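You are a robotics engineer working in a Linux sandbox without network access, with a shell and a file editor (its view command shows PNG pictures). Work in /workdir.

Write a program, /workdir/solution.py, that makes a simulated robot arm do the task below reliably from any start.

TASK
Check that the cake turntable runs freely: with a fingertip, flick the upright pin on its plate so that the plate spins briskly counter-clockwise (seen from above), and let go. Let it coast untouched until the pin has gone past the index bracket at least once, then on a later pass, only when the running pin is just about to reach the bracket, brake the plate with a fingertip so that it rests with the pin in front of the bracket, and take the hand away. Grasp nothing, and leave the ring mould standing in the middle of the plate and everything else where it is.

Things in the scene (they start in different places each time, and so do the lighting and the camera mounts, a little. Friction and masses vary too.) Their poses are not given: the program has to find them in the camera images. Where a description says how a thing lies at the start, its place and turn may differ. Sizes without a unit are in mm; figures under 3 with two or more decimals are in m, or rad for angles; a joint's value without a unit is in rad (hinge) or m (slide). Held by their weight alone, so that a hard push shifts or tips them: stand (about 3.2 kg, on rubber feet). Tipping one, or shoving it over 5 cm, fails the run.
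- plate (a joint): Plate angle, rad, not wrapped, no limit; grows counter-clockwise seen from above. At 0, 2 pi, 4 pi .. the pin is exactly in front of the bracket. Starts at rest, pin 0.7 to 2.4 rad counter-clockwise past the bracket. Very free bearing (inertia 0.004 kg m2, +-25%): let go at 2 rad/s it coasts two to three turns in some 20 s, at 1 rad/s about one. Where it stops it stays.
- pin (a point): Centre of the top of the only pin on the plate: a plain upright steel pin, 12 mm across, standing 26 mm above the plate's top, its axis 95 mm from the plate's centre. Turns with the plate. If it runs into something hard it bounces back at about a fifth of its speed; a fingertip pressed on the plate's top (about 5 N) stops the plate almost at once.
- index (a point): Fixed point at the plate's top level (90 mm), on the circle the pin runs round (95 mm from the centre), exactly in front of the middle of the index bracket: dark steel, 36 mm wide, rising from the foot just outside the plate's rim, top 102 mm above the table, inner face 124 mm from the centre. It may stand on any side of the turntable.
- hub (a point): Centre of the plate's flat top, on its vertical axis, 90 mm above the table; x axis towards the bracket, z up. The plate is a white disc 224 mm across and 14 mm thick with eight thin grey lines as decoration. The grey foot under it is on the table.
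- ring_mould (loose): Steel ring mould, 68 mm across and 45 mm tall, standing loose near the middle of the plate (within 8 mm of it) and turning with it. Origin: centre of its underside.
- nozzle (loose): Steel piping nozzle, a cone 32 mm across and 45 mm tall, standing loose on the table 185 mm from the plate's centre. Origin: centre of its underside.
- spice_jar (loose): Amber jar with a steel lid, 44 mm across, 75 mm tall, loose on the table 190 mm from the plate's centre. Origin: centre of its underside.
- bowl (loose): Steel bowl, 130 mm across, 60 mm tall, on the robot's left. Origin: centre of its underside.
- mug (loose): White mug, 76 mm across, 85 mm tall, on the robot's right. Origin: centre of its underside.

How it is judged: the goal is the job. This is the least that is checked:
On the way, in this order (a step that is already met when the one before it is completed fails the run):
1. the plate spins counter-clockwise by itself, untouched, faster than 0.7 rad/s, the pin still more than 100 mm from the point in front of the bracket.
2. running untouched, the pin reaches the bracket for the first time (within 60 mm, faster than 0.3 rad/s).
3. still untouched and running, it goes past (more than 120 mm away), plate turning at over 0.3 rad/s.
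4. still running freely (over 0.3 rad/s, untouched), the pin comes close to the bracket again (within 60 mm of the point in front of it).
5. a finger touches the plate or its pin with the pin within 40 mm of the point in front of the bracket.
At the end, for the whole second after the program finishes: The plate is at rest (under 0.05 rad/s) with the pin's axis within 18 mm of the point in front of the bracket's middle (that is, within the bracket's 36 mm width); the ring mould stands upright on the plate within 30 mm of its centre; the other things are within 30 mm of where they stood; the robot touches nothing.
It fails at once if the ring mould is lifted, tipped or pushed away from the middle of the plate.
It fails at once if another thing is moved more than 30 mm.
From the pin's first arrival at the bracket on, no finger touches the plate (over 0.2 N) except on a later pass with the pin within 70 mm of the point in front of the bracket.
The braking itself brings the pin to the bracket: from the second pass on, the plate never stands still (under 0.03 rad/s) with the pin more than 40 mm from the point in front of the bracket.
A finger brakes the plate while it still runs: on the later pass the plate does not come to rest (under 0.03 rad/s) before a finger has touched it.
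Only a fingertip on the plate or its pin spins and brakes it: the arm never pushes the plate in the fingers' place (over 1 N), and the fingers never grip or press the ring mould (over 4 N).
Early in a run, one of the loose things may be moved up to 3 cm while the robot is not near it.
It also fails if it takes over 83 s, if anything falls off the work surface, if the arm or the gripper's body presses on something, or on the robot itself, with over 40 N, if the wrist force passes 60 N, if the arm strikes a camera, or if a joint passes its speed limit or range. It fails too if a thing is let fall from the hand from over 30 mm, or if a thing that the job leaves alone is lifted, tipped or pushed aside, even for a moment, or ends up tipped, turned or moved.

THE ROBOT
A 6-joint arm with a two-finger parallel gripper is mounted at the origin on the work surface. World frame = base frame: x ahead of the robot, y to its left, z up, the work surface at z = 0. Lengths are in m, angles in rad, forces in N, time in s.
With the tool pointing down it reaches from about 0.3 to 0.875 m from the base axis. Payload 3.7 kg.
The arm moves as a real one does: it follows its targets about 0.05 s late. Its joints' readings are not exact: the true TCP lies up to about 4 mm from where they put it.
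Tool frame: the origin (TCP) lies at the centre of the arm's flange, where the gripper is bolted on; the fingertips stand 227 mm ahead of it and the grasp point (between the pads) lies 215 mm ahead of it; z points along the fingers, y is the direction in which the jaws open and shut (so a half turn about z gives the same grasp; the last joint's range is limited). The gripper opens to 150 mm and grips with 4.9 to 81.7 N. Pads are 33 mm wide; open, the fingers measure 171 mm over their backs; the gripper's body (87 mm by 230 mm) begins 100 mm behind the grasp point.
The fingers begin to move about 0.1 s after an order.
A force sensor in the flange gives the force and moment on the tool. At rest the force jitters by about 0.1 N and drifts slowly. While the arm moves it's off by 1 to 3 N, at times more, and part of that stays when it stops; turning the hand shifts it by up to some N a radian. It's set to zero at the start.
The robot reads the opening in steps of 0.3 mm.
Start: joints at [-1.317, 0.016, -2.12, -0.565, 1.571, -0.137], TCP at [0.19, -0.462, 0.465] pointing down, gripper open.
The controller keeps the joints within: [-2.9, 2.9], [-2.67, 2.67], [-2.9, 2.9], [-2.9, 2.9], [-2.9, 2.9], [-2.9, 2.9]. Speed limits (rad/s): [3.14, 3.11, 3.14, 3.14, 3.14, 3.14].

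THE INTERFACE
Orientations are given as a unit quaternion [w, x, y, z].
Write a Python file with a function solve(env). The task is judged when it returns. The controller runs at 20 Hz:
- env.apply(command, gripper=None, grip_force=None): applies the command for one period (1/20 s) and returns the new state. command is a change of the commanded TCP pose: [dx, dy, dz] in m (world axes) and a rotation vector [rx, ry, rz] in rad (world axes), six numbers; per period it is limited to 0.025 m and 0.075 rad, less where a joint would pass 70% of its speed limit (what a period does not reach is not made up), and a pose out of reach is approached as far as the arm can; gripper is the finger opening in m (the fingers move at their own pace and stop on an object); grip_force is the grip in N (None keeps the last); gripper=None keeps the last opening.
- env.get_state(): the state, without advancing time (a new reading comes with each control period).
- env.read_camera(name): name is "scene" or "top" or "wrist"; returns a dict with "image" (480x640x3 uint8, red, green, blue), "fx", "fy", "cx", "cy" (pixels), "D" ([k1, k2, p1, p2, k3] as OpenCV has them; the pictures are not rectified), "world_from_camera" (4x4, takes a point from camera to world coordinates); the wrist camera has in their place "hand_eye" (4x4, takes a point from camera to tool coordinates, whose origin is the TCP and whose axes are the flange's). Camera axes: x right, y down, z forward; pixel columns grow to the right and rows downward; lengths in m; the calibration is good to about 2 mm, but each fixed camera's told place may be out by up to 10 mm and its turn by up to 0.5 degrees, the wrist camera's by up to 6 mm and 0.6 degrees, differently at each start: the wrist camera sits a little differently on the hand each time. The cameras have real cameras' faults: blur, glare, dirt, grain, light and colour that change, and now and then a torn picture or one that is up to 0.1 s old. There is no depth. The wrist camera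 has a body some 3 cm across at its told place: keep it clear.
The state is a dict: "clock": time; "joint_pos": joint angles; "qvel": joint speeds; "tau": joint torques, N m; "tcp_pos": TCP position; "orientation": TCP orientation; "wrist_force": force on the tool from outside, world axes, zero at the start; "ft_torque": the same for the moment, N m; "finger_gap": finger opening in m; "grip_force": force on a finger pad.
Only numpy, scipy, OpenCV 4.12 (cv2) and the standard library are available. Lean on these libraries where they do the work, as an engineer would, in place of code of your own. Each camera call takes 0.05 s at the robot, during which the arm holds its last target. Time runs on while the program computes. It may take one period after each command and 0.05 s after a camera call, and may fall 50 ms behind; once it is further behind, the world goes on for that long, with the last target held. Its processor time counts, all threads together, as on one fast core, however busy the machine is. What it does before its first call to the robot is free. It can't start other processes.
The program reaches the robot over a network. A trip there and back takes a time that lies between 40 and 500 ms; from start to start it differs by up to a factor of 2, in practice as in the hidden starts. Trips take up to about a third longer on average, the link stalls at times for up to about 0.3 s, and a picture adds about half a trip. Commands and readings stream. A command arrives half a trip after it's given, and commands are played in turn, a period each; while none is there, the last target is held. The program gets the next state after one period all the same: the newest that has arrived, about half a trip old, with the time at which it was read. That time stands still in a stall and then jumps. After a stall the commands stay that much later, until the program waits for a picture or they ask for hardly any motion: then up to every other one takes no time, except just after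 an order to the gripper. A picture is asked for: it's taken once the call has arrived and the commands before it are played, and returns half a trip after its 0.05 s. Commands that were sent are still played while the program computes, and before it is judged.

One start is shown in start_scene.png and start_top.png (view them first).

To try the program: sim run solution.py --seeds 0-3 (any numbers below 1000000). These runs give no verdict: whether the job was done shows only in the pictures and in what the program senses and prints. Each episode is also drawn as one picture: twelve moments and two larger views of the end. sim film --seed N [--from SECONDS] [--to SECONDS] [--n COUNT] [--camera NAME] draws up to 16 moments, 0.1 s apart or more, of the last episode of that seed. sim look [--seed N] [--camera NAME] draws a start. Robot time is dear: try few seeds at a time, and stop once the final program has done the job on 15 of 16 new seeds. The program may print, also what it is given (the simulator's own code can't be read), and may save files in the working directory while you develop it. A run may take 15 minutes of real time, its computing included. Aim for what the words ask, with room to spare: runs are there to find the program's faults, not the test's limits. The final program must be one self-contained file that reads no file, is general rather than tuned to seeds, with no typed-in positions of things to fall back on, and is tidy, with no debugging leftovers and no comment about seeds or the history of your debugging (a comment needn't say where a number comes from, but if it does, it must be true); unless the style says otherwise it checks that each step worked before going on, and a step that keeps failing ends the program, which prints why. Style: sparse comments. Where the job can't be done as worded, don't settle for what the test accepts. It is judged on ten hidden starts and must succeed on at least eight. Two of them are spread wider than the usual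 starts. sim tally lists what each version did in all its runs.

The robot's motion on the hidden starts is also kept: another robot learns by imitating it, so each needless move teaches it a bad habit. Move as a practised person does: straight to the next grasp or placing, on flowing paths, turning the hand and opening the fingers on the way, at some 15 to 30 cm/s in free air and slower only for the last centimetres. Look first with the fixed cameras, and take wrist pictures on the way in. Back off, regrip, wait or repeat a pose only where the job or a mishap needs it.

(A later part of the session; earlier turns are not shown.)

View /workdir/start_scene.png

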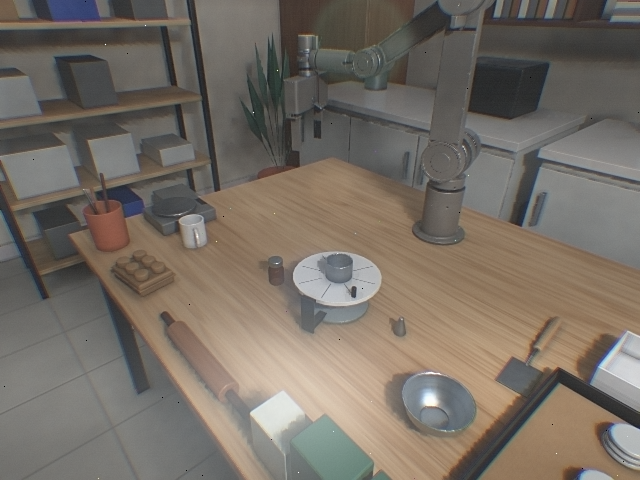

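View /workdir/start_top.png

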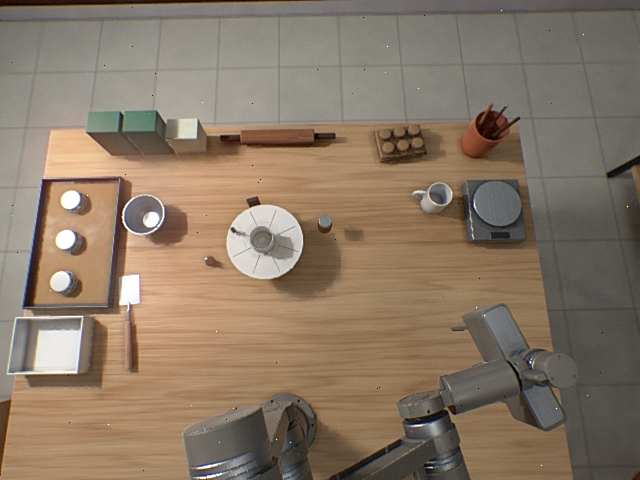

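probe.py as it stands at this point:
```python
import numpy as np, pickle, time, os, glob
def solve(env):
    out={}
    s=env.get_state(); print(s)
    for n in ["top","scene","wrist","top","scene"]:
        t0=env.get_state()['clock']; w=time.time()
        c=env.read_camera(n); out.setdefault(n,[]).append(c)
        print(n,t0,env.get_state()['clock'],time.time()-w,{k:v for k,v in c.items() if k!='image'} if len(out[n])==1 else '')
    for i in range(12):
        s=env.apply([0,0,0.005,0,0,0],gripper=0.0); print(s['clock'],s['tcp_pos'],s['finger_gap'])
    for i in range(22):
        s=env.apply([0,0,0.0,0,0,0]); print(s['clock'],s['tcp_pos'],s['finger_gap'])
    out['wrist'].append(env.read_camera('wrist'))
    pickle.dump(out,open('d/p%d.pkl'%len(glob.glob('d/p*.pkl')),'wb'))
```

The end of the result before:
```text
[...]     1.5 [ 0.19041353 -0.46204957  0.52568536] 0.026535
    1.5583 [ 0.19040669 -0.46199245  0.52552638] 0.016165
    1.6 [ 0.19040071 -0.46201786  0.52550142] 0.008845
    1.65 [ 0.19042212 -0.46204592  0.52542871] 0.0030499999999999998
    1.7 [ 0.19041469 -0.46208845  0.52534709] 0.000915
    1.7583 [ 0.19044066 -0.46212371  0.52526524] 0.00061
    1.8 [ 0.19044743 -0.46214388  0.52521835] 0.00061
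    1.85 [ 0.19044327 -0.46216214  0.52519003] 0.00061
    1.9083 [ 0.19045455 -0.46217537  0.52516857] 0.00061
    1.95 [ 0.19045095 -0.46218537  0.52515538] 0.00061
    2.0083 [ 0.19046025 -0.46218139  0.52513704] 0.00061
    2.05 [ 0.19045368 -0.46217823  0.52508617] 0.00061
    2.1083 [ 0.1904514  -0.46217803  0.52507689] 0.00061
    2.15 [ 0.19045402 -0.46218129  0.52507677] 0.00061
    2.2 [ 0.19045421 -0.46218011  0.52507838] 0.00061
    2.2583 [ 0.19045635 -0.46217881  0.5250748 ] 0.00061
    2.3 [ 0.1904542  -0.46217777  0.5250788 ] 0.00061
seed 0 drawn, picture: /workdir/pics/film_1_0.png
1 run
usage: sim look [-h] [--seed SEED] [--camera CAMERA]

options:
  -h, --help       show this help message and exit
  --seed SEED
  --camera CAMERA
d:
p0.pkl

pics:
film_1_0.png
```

```bash
cd /workdir; python3 -c "
import pickle,cv2,numpy as np
o=pickle.load(open('d/p0.pkl','rb'))
cv2.imwrite('d/a.png',np.vstack([np.hstack([o['top'][0]['image'],o['scene'][0]['image']]),np.hstack([o['wrist'][0]['image'],o['wrist'][1]['image']])])[:,:,::-1])"
for s in 1 2 3 4 5 6; do sim look --seed $s --camera top; done
```

View /workdir/d/a.png

View /workdir/pics/film_1_0.png

```text
picture: /workdir/pics/look_1.png
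picture: /workdir/pics/look_2.png
picture: /workdir/pics/look_3.png
picture: /workdir/pics/look_4.png
picture: /workdir/pics/look_5.png
picture: /workdir/pics/look_6.png
```

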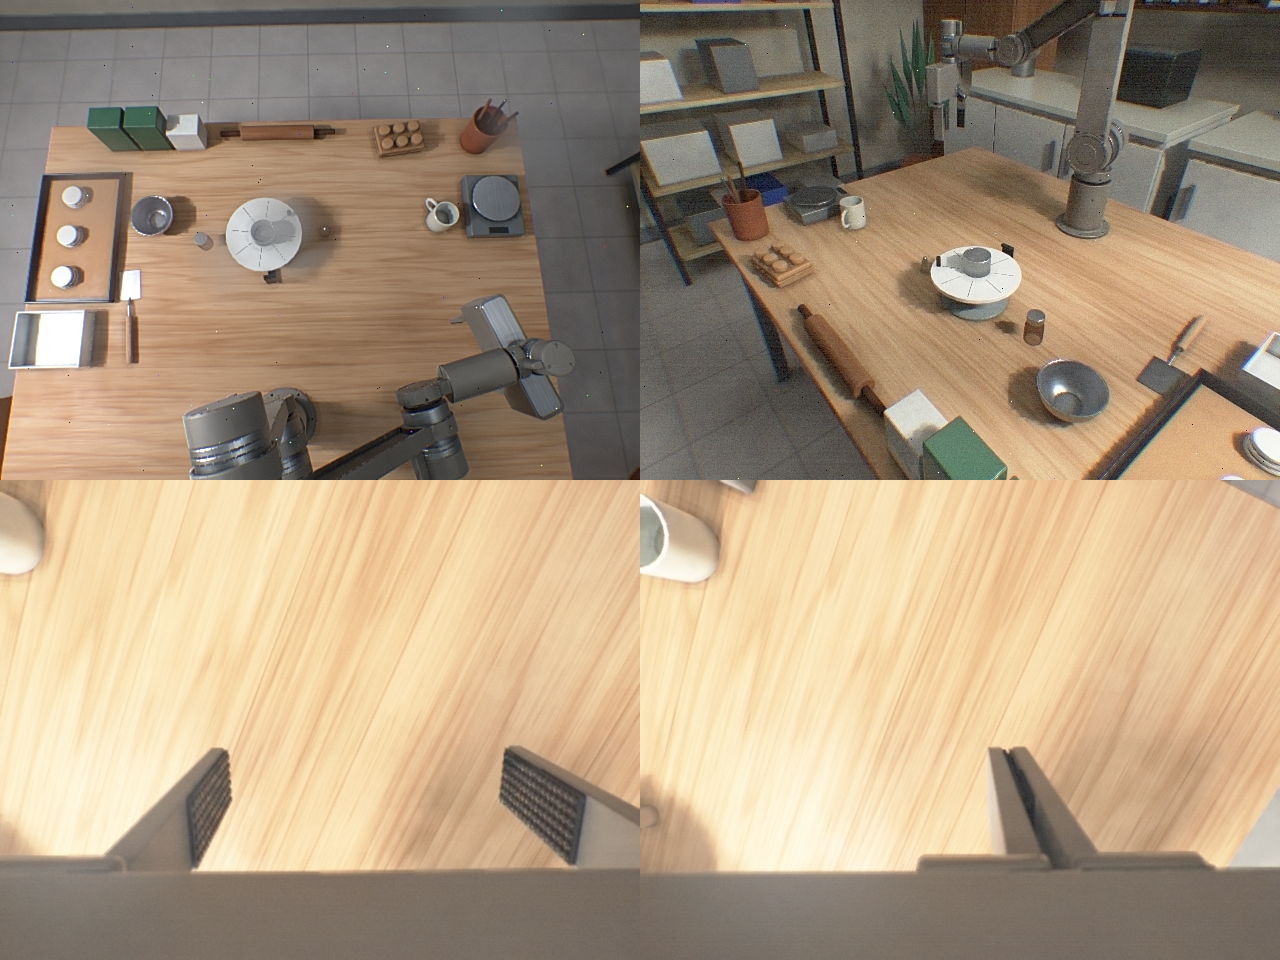

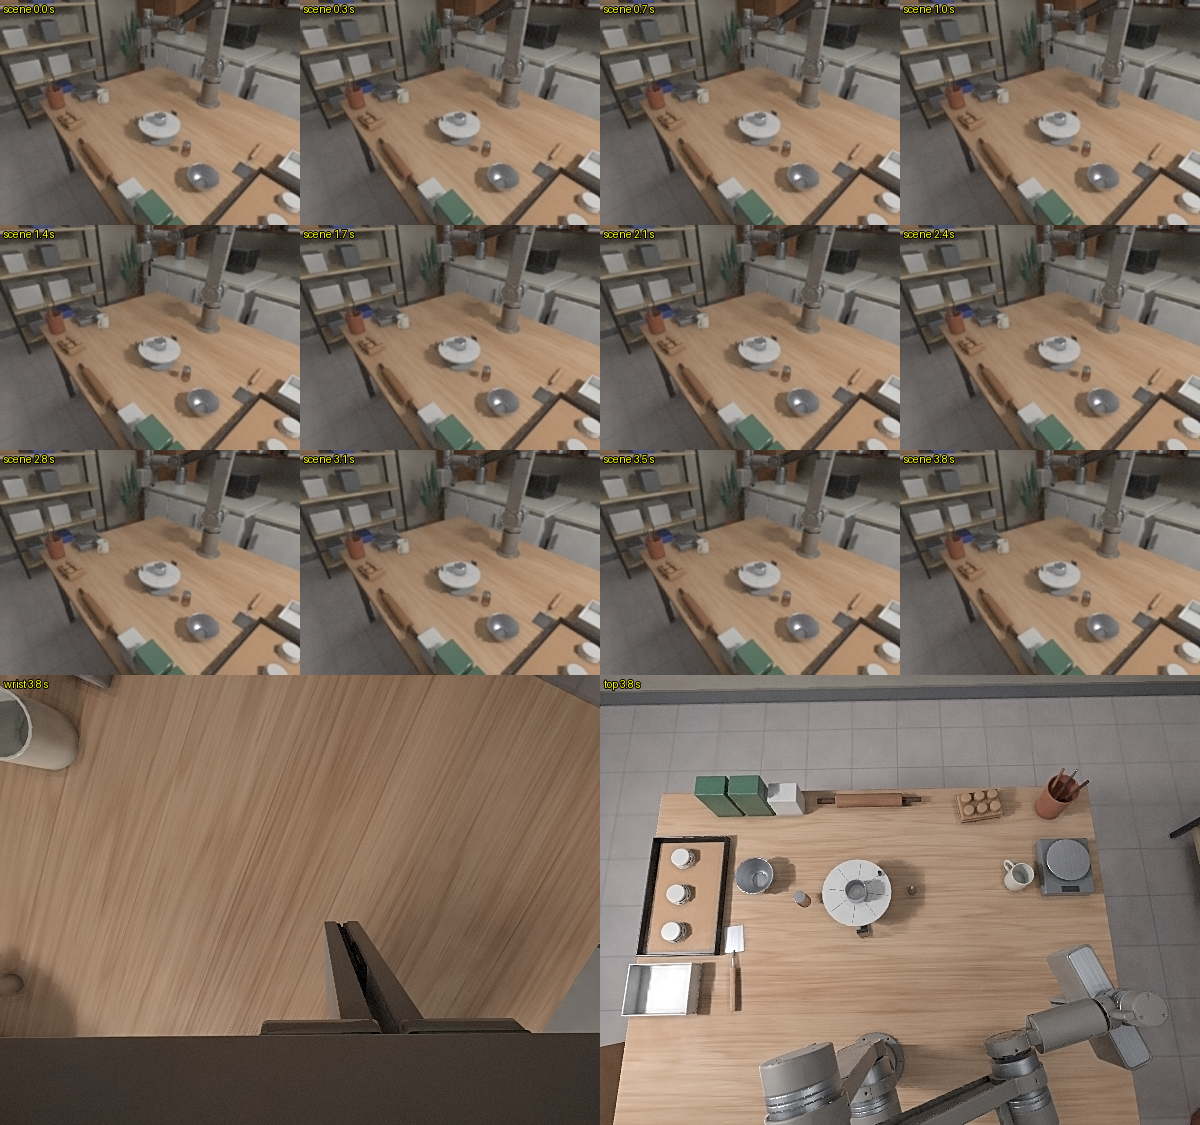

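```bash
cd /workdir; python3 -c "
import cv2,numpy as np
I=[cv2.imread('pics/look_%d.png'%i) for i in range(1,7)];print(I[0].shape)
cv2.imwrite('d/a.png',np.vstack([np.hstack([cv2.resize(x[130:330,150:410],None,fx=2,fy=2,interpolation=cv2.INTER_CUBIC) for x in I[k:k+3]]) for k in (0,3)]))"
for s in 1 2 3 4 5 6; do sim look --seed $s --camera scene; done;  python3 -c "
import cv2,numpy as np
I=[cv2.imread('pics/look_%d.png'%i) for i in range(1,7)];print(I[0].shape)
cv2.imwrite('d/b.png',np.vstack([np.hstack([cv2.resize(x[180:380,210:470],None,fx=2,fy=2,interpolation=cv2.INTER_CUBIC) for x in I[k:k+3]]) for k in (0,3)]))"; sim tally
```

View /workdir/d/a.png

View /workdir/d/b.png

```text
(480, 640, 3)
picture: /workdir/pics/look_7.png
picture: /workdir/pics/look_8.png
picture: /workdir/pics/look_9.png
picture: /workdir/pics/look_10.png
picture: /workdir/pics/look_11.png
picture: /workdir/pics/look_12.png
(480, 640, 3)
version 1, probe.py: 1 runs, on seeds 0; peak wrist force 2 N, highest fall 0 mm, largest shift of a thing to be left alone 0 mm
The program as it stands hasn't run.
```

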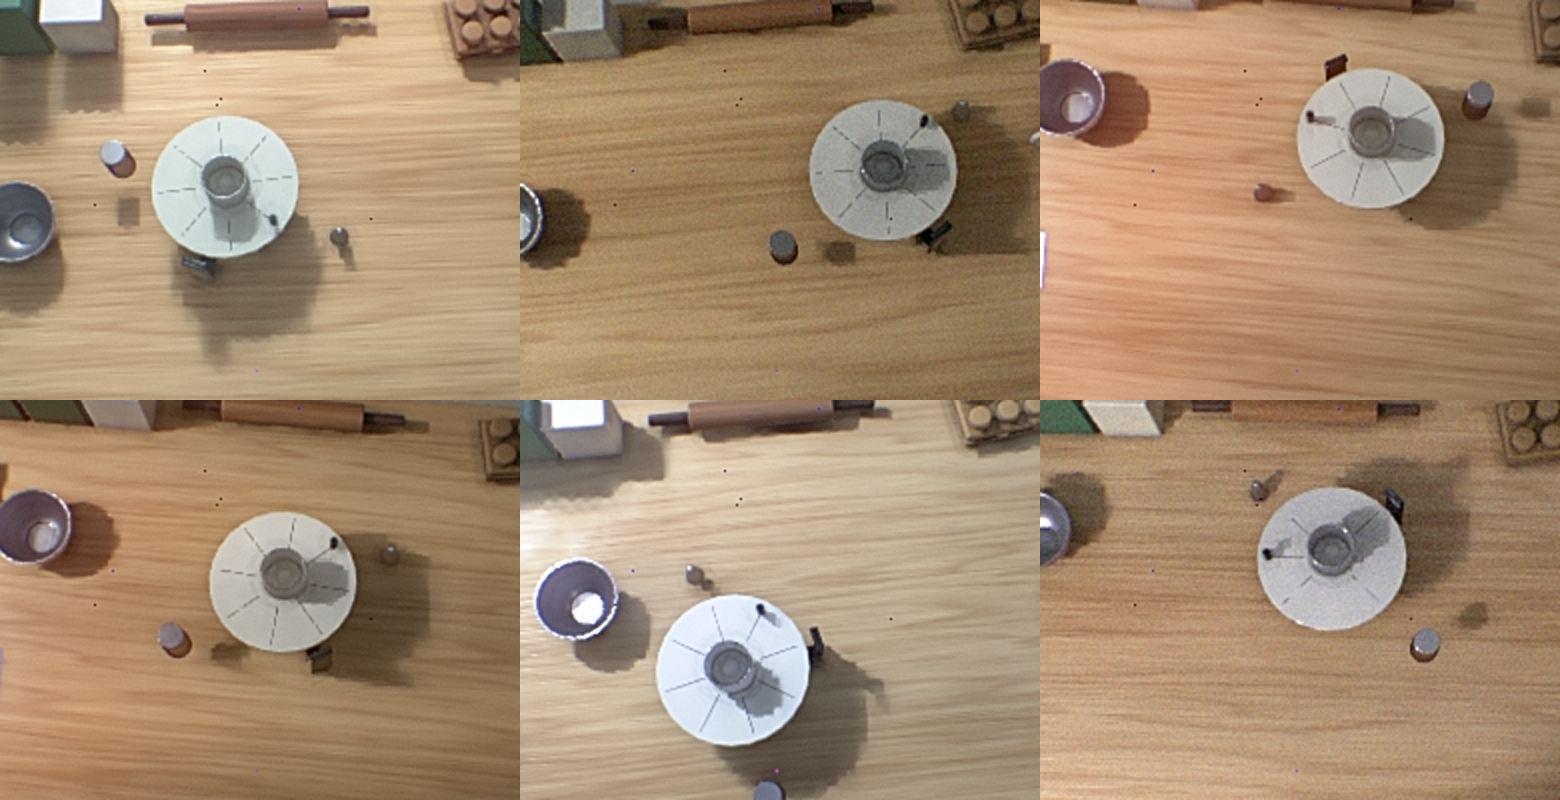

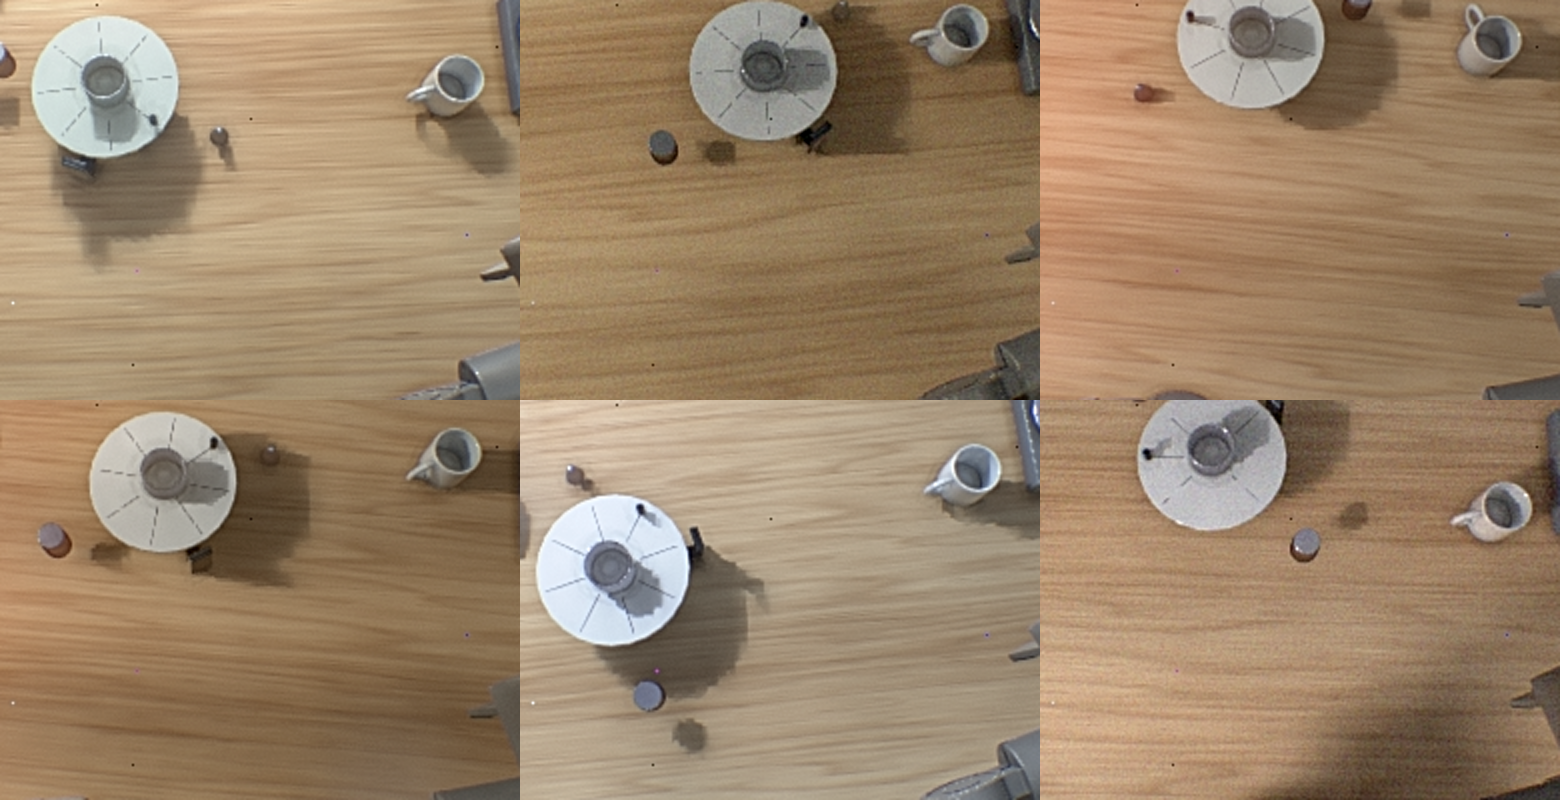

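```bash
cd /workdir; rm d/p0.pkl; cat > probe.py <<'E'
import numpy as np, pickle, glob
def solve(env):
    out={};T=[]
    for n in ["top","scene","wrist"]:
        out[n]=env.read_camera(n); T.append(env.get_state()['clock'])
    print(T,out['wrist']['hand_eye'][:3,3],out['top']['world_from_camera'][:3,3])
    pickle.dump(out,open('d/p%02d.pkl'%len(glob.glob('d/p*.pkl')),'wb'))
E
for s in 0 1 2 3 4 5 6 7 8 9 10 11; do sim run probe.py --seeds $s | grep '\['; done; ls d
python3 -c "
import pickle,cv2,numpy as np,glob
O=[pickle.load(open(f,'rb')) for f in sorted(glob.glob('d/p*.pkl'))]
I=[cv2.resize(o['scene']['image'][200:370,230:460,::-1],None,fx=1.7,fy=1.7) for o in O]
cv2.imwrite('d/a.png',np.vstack([np.hstack(I[k:k+4]) for k in (0,4,8)]))
I=[o['wrist']['image'][230:420,120:640,::-1] for o in O]
cv2.imwrite('d/b.png',np.vstack([np.hstack(I[k:k+3]) for k in (0,3,6,9)]))"
```

View /workdir/d/a.png

View /workdir/d/b.png

```text
    [0.1, 0.2167, 0.3583] [ 0.07433023 -0.02256954  0.02013292] [ 0.24262857 -0.07970786  1.20745978]
    [0.1, 0.225, 0.35] [ 0.07433042 -0.02257032  0.02013833] [ 0.22017544 -0.06762538  1.2253432 ]
    [0.0917, 0.2167, 0.3417] [ 0.0743369  -0.02257269  0.0201451 ] [ 0.2351114  -0.05258299  1.2351216 ]
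    [0.1167, 0.2833, 0.4333] [ 0.07433279 -0.02257052  0.0201361 ] [ 0.24767568 -0.06913223  1.2351881 ]
    [0.0917, 0.2083, 0.3417] [ 0.07432804 -0.02256986  0.0201386 ] [ 0.22205179 -0.08130903  1.2269838 ]
    [0.1, 0.225, 0.35] [ 0.07433711 -0.02257222  0.02014154] [ 0.23220567 -0.05708777  1.21583192]
    [0.1167, 0.275, 0.425] [ 0.07433081 -0.02257027  0.02013736] [ 0.25760354 -0.08208707  1.22110207]
    [0.125, 0.2917, 0.45] [ 0.0743281  -0.02257031  0.02014172] [ 0.2159661  -0.07916645  1.2103951 ]
    [0.1167, 0.25, 0.375] [ 0.07433769 -0.02257288  0.02014518] [ 0.25411685 -0.06237541  1.22457212]
    [0.125, 0.2833, 0.45] [ 0.07433176 -0.02257139  0.02014382] [ 0.23515066 -0.06739398  1.23200694]
    [0.1083, 0.2667, 0.4] [ 0.0743304  -0.02257004  0.02013632] [ 0.25936236 -0.08103417  1.23644215]
    [0.1333, 0.2917, 0.45] [ 0.07433385 -0.02257252  0.02014839] [ 0.22703263 -0.07715461  1.23753554]
a.png
b.png
p00.pkl
p01.pkl
p02.pkl
p03.pkl
p04.pkl
p05.pkl
p06.pkl
p07.pkl
p08.pkl
p09.pkl
p10.pkl
p11.pkl
```

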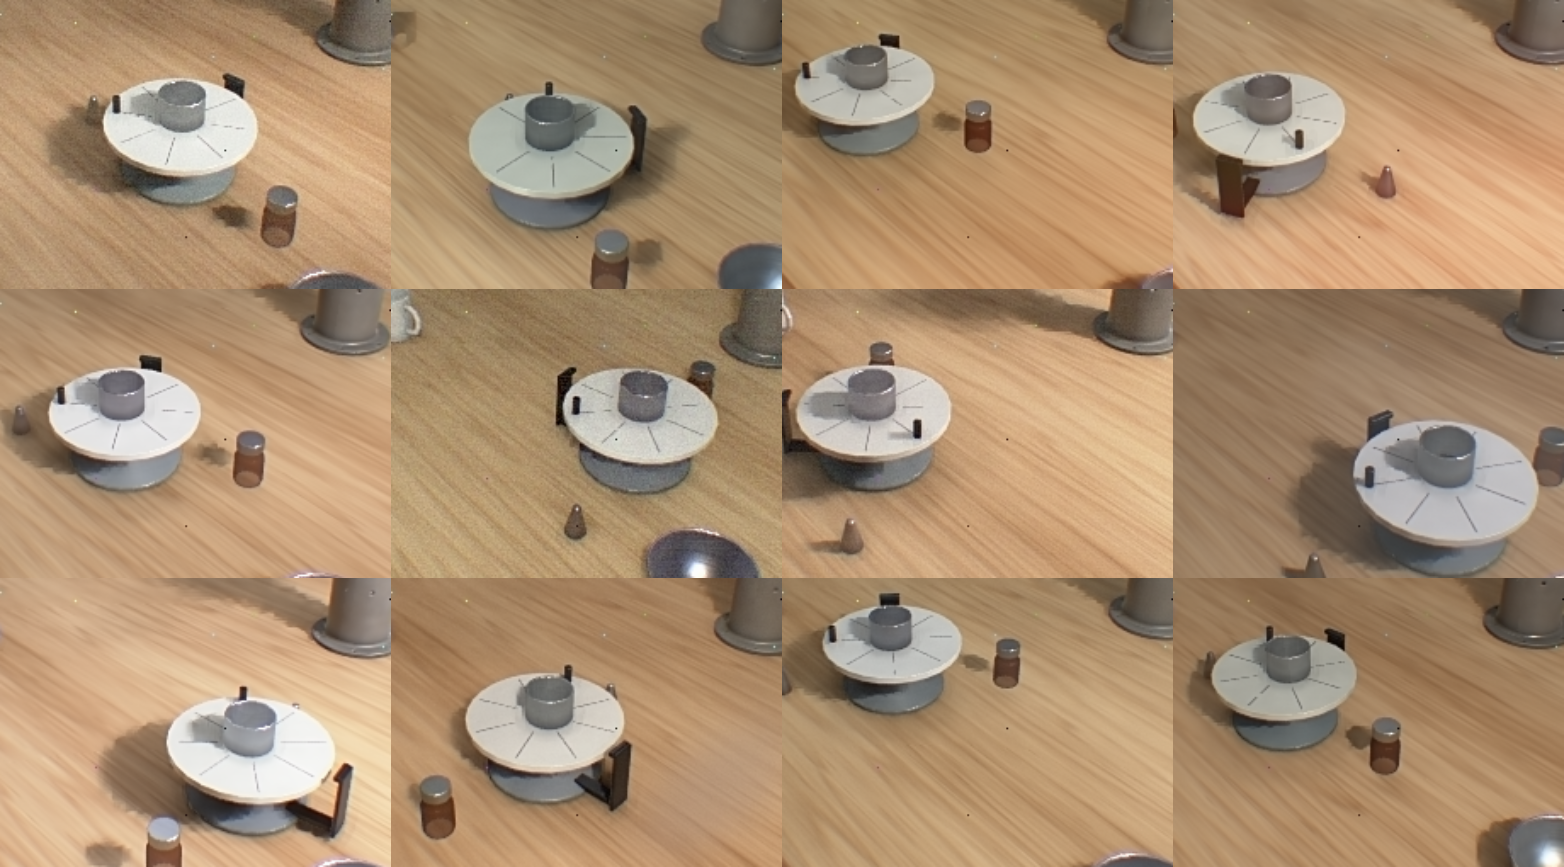

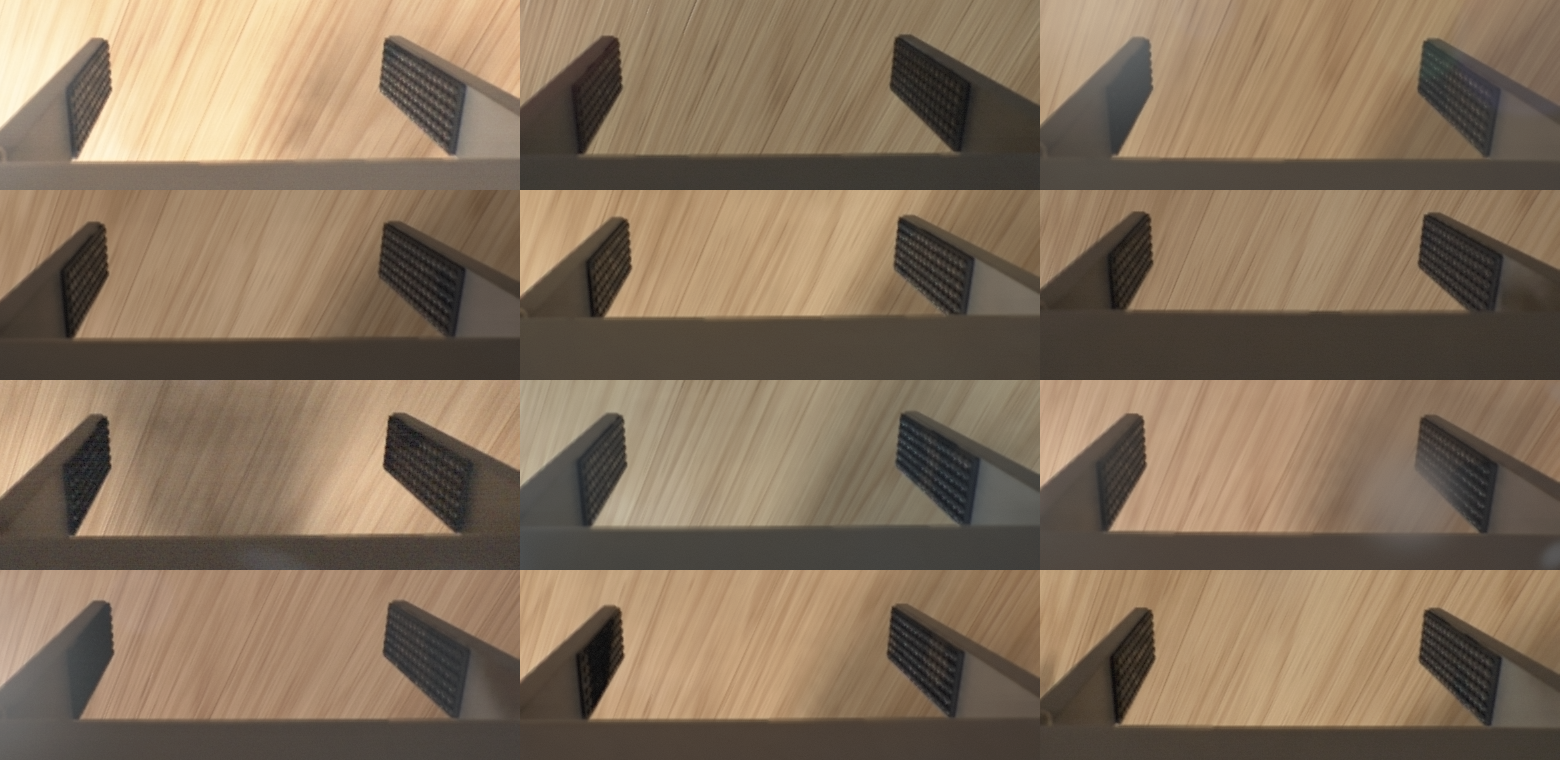

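```bash
cd /workdir; cat > vis.py <<'E'
import cv2
import numpy as np
from scipy.ndimage import gaussian_filter1d
from scipy.optimize import least_squares
from scipy.spatial.transform import Rotation

cv2.setNumThreads(1)
TAU = 2 * np.pi
PLATE_Z, PLATE_R = 0.090, 0.112
PIN_ORBIT, PIN_R, PIN_H = 0.095, 0.006, 0.026
BRACKET_IN, BRACKET_TOP, BRACKET_HALF = 0.124, 0.102, 0.018
TIP = 0.227

def wrap(a):
    return (a + np.pi) % TAU - np.pi

def around(hub, angles, offsets):
    """World points [angle, offset] for (radial, tangential, height) offsets from the hub."""
    c, s = np.cos(angles)[:, None], np.sin(angles)[:, None]
    r, t, h = np.asarray(offsets, float).T
    return np.stack([hub[0] + r * c - t * s, hub[1] + r * s + t * c, hub[2] + h + 0 * c], -1)

def grid(*axes):
    return np.stack(np.meshgrid(*axes, indexing="ij"), -1).reshape(-1, len(axes))

class View:
    def __init__(self, shot, pose):
        self.K = np.array([[shot["fx"], 0, shot["cx"]], [0, shot["fy"], shot["cy"]], [0, 0, 1]])
        self.D = np.asarray(shot["D"], float)
        self.pose = np.array(pose, float)
        image = cv2.undistort(cv2.medianBlur(shot["image"], 3), self.K, self.D)
        self.log = np.log(image.astype(np.float32) + 8)
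        self.grey = self.log.mean(2)
        self.blue = np.ascontiguousarray(self.log[..., 2])

    def project(self, points):
        p = (points - self.pose[:3, 3]) @ self.pose[:3, :3] @ self.K.T
        return (p[..., :2] / p[..., 2:]).astype(np.float32)

    def sample(self, layer, points):
        return cv2.remap(layer, self.project(points), None, cv2.INTER_LINEAR, borderValue=np.nan)

def find_plate(views):
    step = 0.004
    xs, ys = np.arange(0.15, 1.0, step), np.arange(-0.55, 0.55, step)
    plane = grid(xs, ys, [PLATE_Z]).reshape(len(xs), len(ys), 3)
    k = np.arange(-34, 35) * step
    r = np.hypot(*np.meshgrid(k, k))
    inner, outer = (r > 0.08) & (r < 0.108), (r > 0.116) & (r < 0.136)
    kernel = inner / inner.sum() - outer / outer.sum()
    maps=[]
    for v in views:
        white = v.sample(2 * v.blue - v.log[..., 0], plane)
        white = np.nan_to_num(white, nan=np.nanmedian(white))
        maps.append(cv2.filter2D(white, -1, kernel))
    score = np.min([cv2.dilate(m, np.ones((9, 9))) for m in maps], 0) + 0.5*np.mean(maps,0)
    i, j = np.unravel_index(score.argmax(), score.shape)
    return np.array([xs[i], ys[j], PLATE_Z]), score.max()
E
cat > t1.py <<'E'
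from vis import *
import pickle,glob
rows=[]
for f in sorted(glob.glob('d/p*.pkl')):
    o=pickle.load(open(f,'rb'))
    V=[View(o[n],o[n]['world_from_camera']) for n in('top','scene')]
    print(f,find_plate(V),find_plate(V[:1]),find_plate(V[1:]))
E
python3 t1.py
```

```text
d/p00.pkl (array([0.522, 0.054, 0.09 ]), np.float32(1.2425923)) (array([0.534, 0.054, 0.09 ]), np.float32(1.2823588)) (array([0.514, 0.05 , 0.09 ]), np.float32(1.4648612))
d/p01.pkl (array([0.574, 0.078, 0.09 ]), np.float32(1.3217728)) (array([0.562, 0.082, 0.09 ]), np.float32(1.4079735)) (array([0.586, 0.074, 0.09 ]), np.float32(1.4197601))
d/p02.pkl (array([ 0.59 , -0.142,  0.09 ]), np.float32(1.4893935)) (array([ 0.59, -0.15,  0.09]), np.float32(2.0547612)) (array([ 0.586, -0.122,  0.09 ]), np.float32(1.5027505))
d/p03.pkl (array([ 0.622, -0.058,  0.09 ]), np.float32(1.4128462)) (array([ 0.618, -0.058,  0.09 ]), np.float32(1.7391461)) (array([ 0.622, -0.046,  0.09 ]), np.float32(1.3789884))
d/p04.pkl (array([0.562, 0.002, 0.09 ]), np.float32(1.5013008)) (array([0.562, 0.002, 0.09 ]), np.float32(1.97029)) (array([ 0.562, -0.002,  0.09 ]), np.float32(1.4103421))
d/p05.pkl (array([0.446, 0.082, 0.09 ]), np.float32(1.6064776)) (array([0.446, 0.086, 0.09 ]), np.float32(1.6026938)) (array([0.446, 0.078, 0.09 ]), np.float32(1.6633558))
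d/p06.pkl (array([ 0.614, -0.034,  0.09 ]), np.float32(1.5406125)) (array([ 0.61 , -0.034,  0.09 ]), np.float32(1.7872256)) (array([ 0.622, -0.034,  0.09 ]), np.float32(1.5237097))
d/p07.pkl (array([0.542, 0.21 , 0.09 ]), np.float32(1.4652605)) (array([0.542, 0.21 , 0.09 ]), np.float32(2.2349477)) (array([0.538, 0.214, 0.09 ]), np.float32(1.3233138))
d/p08.pkl (array([0.518, 0.162, 0.09 ]), np.float32(1.4939723)) (array([0.518, 0.158, 0.09 ]), np.float32(1.9170799)) (array([0.522, 0.166, 0.09 ]), np.float32(1.436773))
d/p09.pkl (array([0.586, 0.05 , 0.09 ]), np.float32(1.5034513)) (array([0.594, 0.042, 0.09 ]), np.float32(1.5392015)) (array([0.582, 0.054, 0.09 ]), np.float32(1.5998046))
d/p10.pkl (array([ 0.53, -0.13,  0.09]), np.float32(1.5321466)) (array([ 0.53 , -0.134,  0.09 ]), np.float32(1.9688058)) (array([ 0.534, -0.118,  0.09 ]), np.float32(1.4976072))
d/p11.pkl (array([ 0.546, -0.066,  0.09 ]), np.float32(1.208907)) (array([ 0.538, -0.066,  0.09 ]), np.float32(1.1722367)) (array([ 0.546, -0.066,  0.09 ]), np.float32(1.5022843))
```

```bash
cd /workdir; python3 - <<'E'
s=open('vis.py').read()
s=s[:s.index('def find_plate')]+'''
def find_plate(views):
    """The hub as each fixed camera sees it: a disc whiter than the wood around it."""
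    step = 0.003
    xs, ys = np.arange(0.15, 1.0, step), np.arange(-0.55, 0.55, step)
    plane = grid(xs, ys, [PLATE_Z]).reshape(len(xs), len(ys), 3)
    k = np.arange(-45, 46) * step
    r = np.hypot(*np.meshgrid(k, k))
    inner, outer = (r > 0.085) & (r < 0.111), (r > 0.113) & (r < 0.135)
    kernel = inner / inner.sum() - outer / outer.sum()
    maps = []
    for view in views:
        white = view.sample(2 * view.blue - view.log[..., 0], plane)
        maps.append(cv2.filter2D(np.nan_to_num(white, nan=np.nanmedian(white)), -1, kernel))
    both = np.min([cv2.dilate(m, np.ones((13, 13))) for m in maps], 0) + np.mean(maps, 0)
    near = np.linalg.norm(plane - plane[np.unravel_index(both.argmax(), both.shape)], axis=2) < 0.045
    return [plane[near][m[near].argmax()] for m in maps], min(m[near].max() for m in maps)

ANGLES = np.arange(720) * TAU / 720

def pin_score(view, hub, slack=(0.0,), layer=None):
    """For each of ANGLES, how much darker a pin there is than its surroundings on both sides."""
    layer = view.grey if layer is None else layer
    scores = []
    for dr in slack:
        axis = around(hub, ANGLES, grid([PIN_ORBIT + dr], [0], np.linspace(0.004, 0.022, 5)))
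        side = np.cross(axis - view.pose[:3, 3], [0, 0, 1])
        side /= np.linalg.norm(side, axis=2, keepdims=True)
        shade = lambda *ds: np.mean([view.sample(layer, axis + d * side).mean(1) for d in ds], 0)
        scores.append(np.minimum(shade(-0.010, -0.013), shade(0.010, 0.013)) - shade(-0.003, 0, 0.003))
    return np.nan_to_num(scores).max(0)

def bracket_score(view, hub, slack=(0.0,)):
    scores = []
    for dr in slack:
        def shade(ts):
            offsets = grid([BRACKET_IN + 0.004 + dr], ts, [0.004, 0.007, 0.010])
            return view.sample(view.grey, around(hub, ANGLES, offsets)).mean(1)
        flank = np.array([0.026, 0.030, 0.034])
        scores.append(np.minimum(shade(flank), shade(-flank)) - shade(np.linspace(-0.015, 0.015, 7)))
    return np.nan_to_num(scores).max(0)

def survey(views):
    hubs, contrast = find_plate(views)
    slack = (-0.006, -0.003, 0, 0.003, 0.006)
    def pooled(score):
        return sum(gaussian_filter1d(np.maximum(score(v, h, slack), 0), 4, mode="wrap") for v, h in zip(views, hubs))
    pins, brackets = pooled(pin_score), pooled(bracket_score)
    lead = (ANGLES[:, None] - ANGLES) % TAU
    joint = np.where((lead > 0.45) & (lead < 2.8), pins[:, None] + brackets, 0)
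    i, j = np.unravel_index(joint.argmax(), joint.shape)
    return hubs, ANGLES[i], ANGLES[j], pins, brackets
'''
open('vis.py','w').write(s)
E
cat > t1.py <<'E'
from vis import *
import pickle,glob,time
rows=[]
for f in sorted(glob.glob('d/p*.pkl')):
    o=pickle.load(open(f,'rb'));t=time.time()
    V=[View(o[n],o[n]['world_from_camera']) for n in('top','scene')]
    hubs,p,b,P,B=survey(V)
    print(f,np.round([p,b,(p-b)%TAU,P.max(),P[abs(wrap(ANGLES-p))>.25].max(),B.max(),B[abs(wrap(ANGLES-b))>.35].max(),time.time()-t],2))
    for v,h in zip(V,hubs):
        im=cv2.resize((np.exp(v.log)-8).clip(0,255).astype(np.uint8)[:,:,::-1],None,fx=2,fy=2)
        for a,off,c in((p,[[.095,0,.026],[.095,0,0]],(0,0,255)),(b,[[.128,-.018,.012],[.128,.018,.012]],(0,255,0))):
            for q in v.project(around(h,np.array([a]),off))[0]: cv2.circle(im,tuple((q*2+.5).astype(int)),2,c,-1)
        x,y=(v.project(h)*2).astype(int); rows.append(im[y-120:y+120,x-130:x+130])
cv2.imwrite('d/a.png',np.vstack([np.hstack(rows[k:k+6]) for k in range(0,24,6)]))
E
python3 t1.py
```

View /workdir/d/a.png

```text
d/p00.pkl [5.39 3.28 2.11 1.09 0.37 1.51 0.18 0.08]
d/p01.pkl [4.   2.81 1.19 1.31 0.08 0.82 0.62 0.07]
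d/p02.pkl [5.48 3.73 1.75 1.59 0.39 1.74 0.39 0.06]
d/p03.pkl [1.37 0.54 0.83 1.67 0.04 1.47 0.07 0.06]
d/p04.pkl [5.42 3.67 1.75 1.54 0.49 1.52 0.43 0.07]
d/p05.pkl [5.74 4.95 0.79 2.52 0.84 1.63 1.2  0.07]
d/p06.pkl [1.6  5.49 2.39 2.31 0.1  0.89 0.45 0.06]
d/p07.pkl [5.81 4.63 1.18 1.72 0.33 0.69 0.37 0.07]
d/p08.pkl [3.96 1.8  2.16 1.68 0.02 1.88 1.01 0.07]
d/p09.pkl [3.64 1.75 1.88 1.6  0.02 1.23 0.43 0.07]
d/p10.pkl [5.65 4.1  1.55 1.64 0.4  1.67 0.27 0.07]
d/p11.pkl [4.32 3.34 0.98 1.11 0.62 1.59 0.3  0.07]
```

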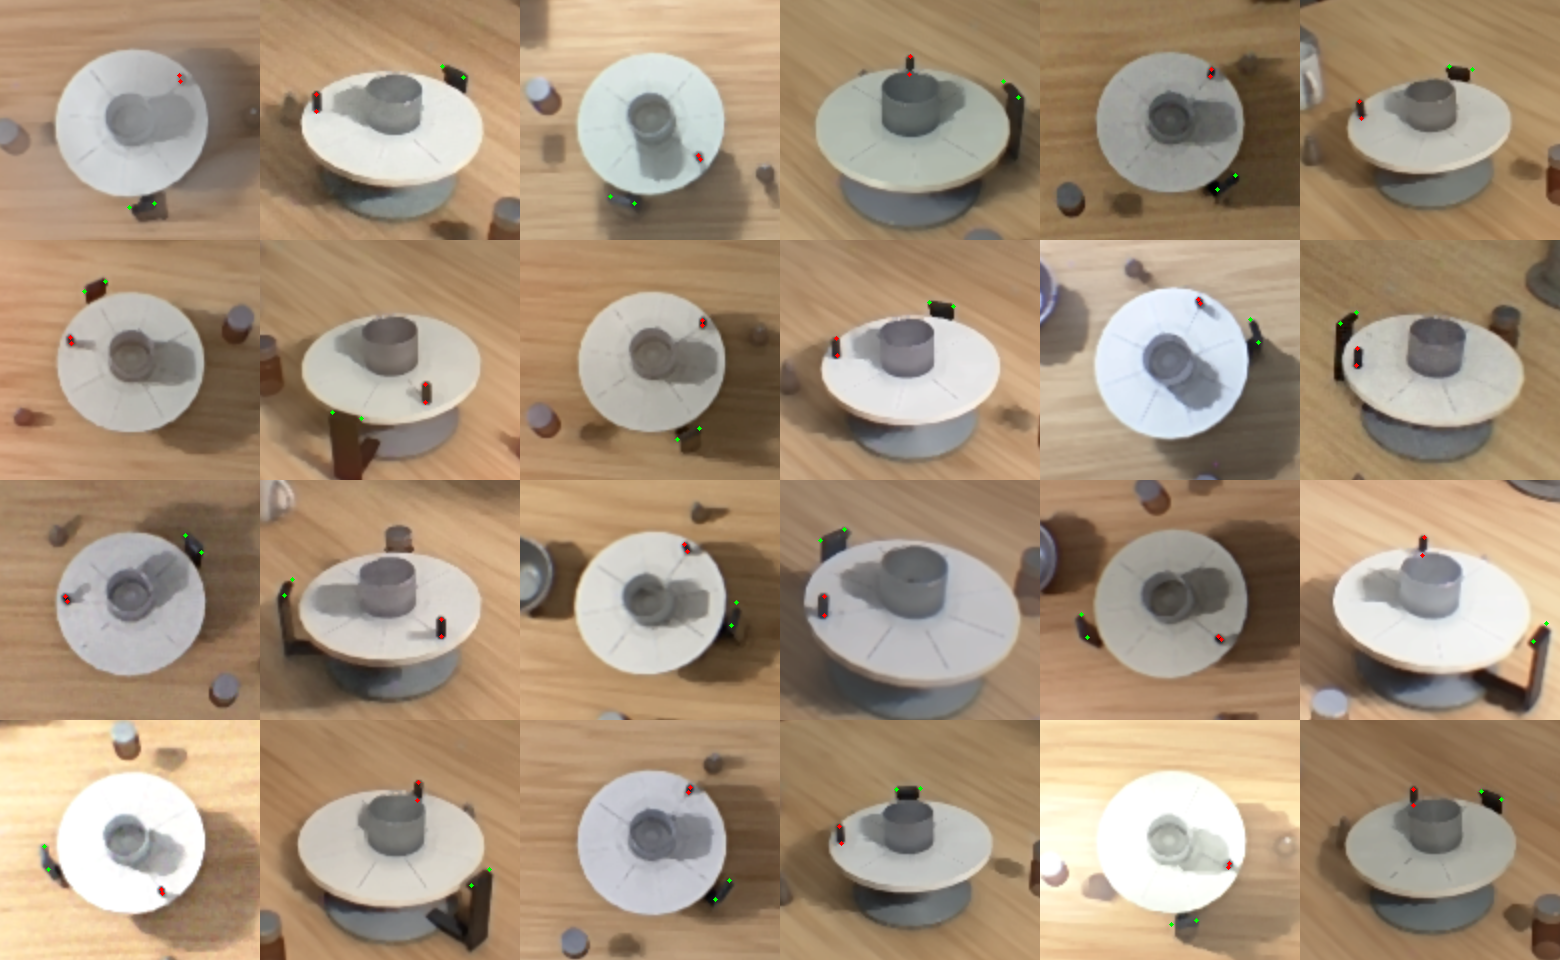

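```bash
cd /workdir; cat > mot.py <<'E'
DT=0.05
def down(yaw):
    return Rotation.from_euler("ZX", [yaw, np.pi])
def ease(u):
    return u*u*(3-2*u)
class Arm:
    def __init__(s,env):
        s.env=env; s.state=env.get_state(); s.log=[]
        s.rot=Rotation.from_quat(s.state['orientation'],scalar_first=True)
        s.tcp=np.array(s.state['tcp_pos']); q=s.state['joint_pos']; s.yaw=q[0]-q[5]
        s.tip=s.tcp+s.rot.apply([0,0,TIP])
    def step(s,tip,yaw,**k):
        rot=down(yaw); tcp=tip+[0,0,TIP]
        s.state=s.env.apply(np.r_[tcp-s.tcp,(rot*s.rot.inv()).as_rotvec()],**k)
        s.tcp,s.rot,s.tip,s.yaw=tcp,rot,np.array(tip),yaw
        s.log.append((s.tip,yaw,s.state))
    def move(s,tip,yaw,**k):
        a,y=s.tip,s.yaw
        n=int(max(np.linalg.norm(tip-a)/0.22,abs(yaw-y)/0.9,0.5)/DT)
        for u in ease(np.arange(1,n+1)/n): s.step(a+(tip-a)*u,y+(yaw-y)*u,**k)
    def hold(s,n):
        for _ in range(n): s.step(s.tip,s.yaw)
E
cat vis.py mot.py > probe.py; cat >> probe.py <<'E'
import pickle,glob
def solve(env):
    A=Arm(env); out={'shots':[]}
    def shot(n):
        c=env.read_camera(n); out['shots'].append((n,c,env.get_state())); return c
    V=[View(c,c['world_from_camera']) for c in (shot('top'),shot('scene'))]
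    shot('wrist')
    hubs,p,b,_,_=survey(V); hub=np.mean(hubs,0); out['est']=(hub,p,b)
    az=np.arctan2(hub[1],hub[0])-0.12
    yaw=az+np.clip(wrap(b+np.pi-az),-2.7,2.7)
    at=lambda a,r,t,h: around(hub,np.array([a]),[[r,t,h]])[0,0]
    A.move(at(p-.3,.06,0,.11),yaw,gripper=0.0); shot('wrist');shot('wrist'); A.hold(6); shot('wrist')
    A.move(at(b,.09,.026,.11),yaw)
    A.move(at(b,.09,.026,.042),yaw);A.hold(6); shot('wrist');shot('scene');shot('top')
    A.move(at(b,.085,-.01,.008),yaw);A.hold(10); shot('wrist');shot('scene')
    f0=A.state['wrist_force'][2]
    for i in range(90):
        A.step(A.tip-[0,0,.0002],yaw); f=A.state['wrist_force'][2]-f0
        print(round(A.tip[2]*1e3,2),round((A.state['tcp_pos'][2]-TIP)*1e3,2),round(f,2))
        if f>12: break
    for i in range(20):
        A.hold(1);print('h',round((A.state['tcp_pos'][2]-TIP)*1e3,2),np.round(A.state['wrist_force']-[0,0,f0],2))
    shot('wrist');shot('scene')
    A.move(A.tip+[0,0,.06],yaw)
    out['log']=A.log
    pickle.dump(out,open('d/m%02d.pkl'%len(glob.glob('d/m*.pkl')),'wb'))
E
sim run probe.py --seeds 1; python3 -c "
import pickle,cv2,numpy as np
o=pickle.load(open('d/m00.pkl','rb'));S=o['shots']
I=[S[i][1]['image'][:,:,::-1] for i in (5,6,7,8,11,12)]
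cv2.imwrite('d/a.png',np.vstack([np.hstack(I[:3]),np.hstack(I[3:])]))"
```

View /workdir/d/a.png

```text
seed 1: ran (11.89 s, 0.06 s of it while the program computed)
  peaks (forces smoothed over 0.04 s; joint_speed as a share of its limit): {'wrist_N': 17.46, 'joint_speed': 0.26}
  printed:
    97.8 99.28 0.14
    97.6 99.24 0.09
    97.4 99.22 0.17
    97.2 99.28 0.14
    97.0 99.3 0.56
    96.8 99.09 0.73
    96.6 98.72 0.01
    96.4 98.29 0.25
    96.2 97.89 0.34
    96.0 97.5 0.63
    95.8 97.2 0.84
    95.6 96.91 0.81
    95.4 96.66 0.71
    95.2 96.42 0.45
    95.0 96.2 0.84
    94.8 95.97 0.61
    94.6 95.76 0.87
    94.4 95.55 1.03
    94.2 95.35 1.09
    94.0 95.14 1.06
    93.8 94.93 0.93
    93.6 94.72 1.04
    93.4 94.53 1.25
    93.2 94.33 1.18
    93.0 94.14 1.35
    92.8 93.93 1.25
    92.6 93.73 1.29
    92.4 93.53 0.95
    92.2 93.32 1.25
    92.0 93.13 1.2
    91.8 92.94 1.4
    91.6 92.73 0.85
    91.4 92.52 0.99
    91.2 92.32 1.14
    91.0 92.16 2.67
    90.8 92.1 6.92
    90.6 92.09 8.77
    90.4 92.06 10.52
    90.2 92.04 12.4
    h 92.03 [-6.52  7.54 14.7 ]
    h 92.01 [-7.52  7.85 16.35]
    h 92.01 [-7.16  7.84 15.67]
    h 92.01 [-7.16  8.06 15.69]
    h 92.02 [-6.9   7.75 15.7 ]
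    h 92.01 [-7.14  7.94 15.69]
    h 92.01 [-7.14  7.97 15.6 ]
    h 92.01 [-6.96  7.85 15.72]
    h 92.02 [-7.11  8.05 15.77]
    h 92.01 [-7.01  8.06 15.67]
    h 92.01 [-7.04  7.95 15.76]
    h 92.01 [-7.26  7.86 15.73]
    h 92.02 [-6.98  7.98 15.68]
    h 92.01 [-7.1   8.04 15.85]
    h 92.02 [-7.2   7.85 15.67]
    h 92.02 [-7.23  7.86 15.66]
    h 92.01 [-6.89  8.04 15.55]
    h 92.01 [-7.19  7.98 15.65]
    h 92.01 [-7.13  7.95 15.8 ]
    h 92.01 [-6.95  7.89 15.62]
seed 1 drawn, picture: /workdir/pics/film_14_1.png
1 run
```

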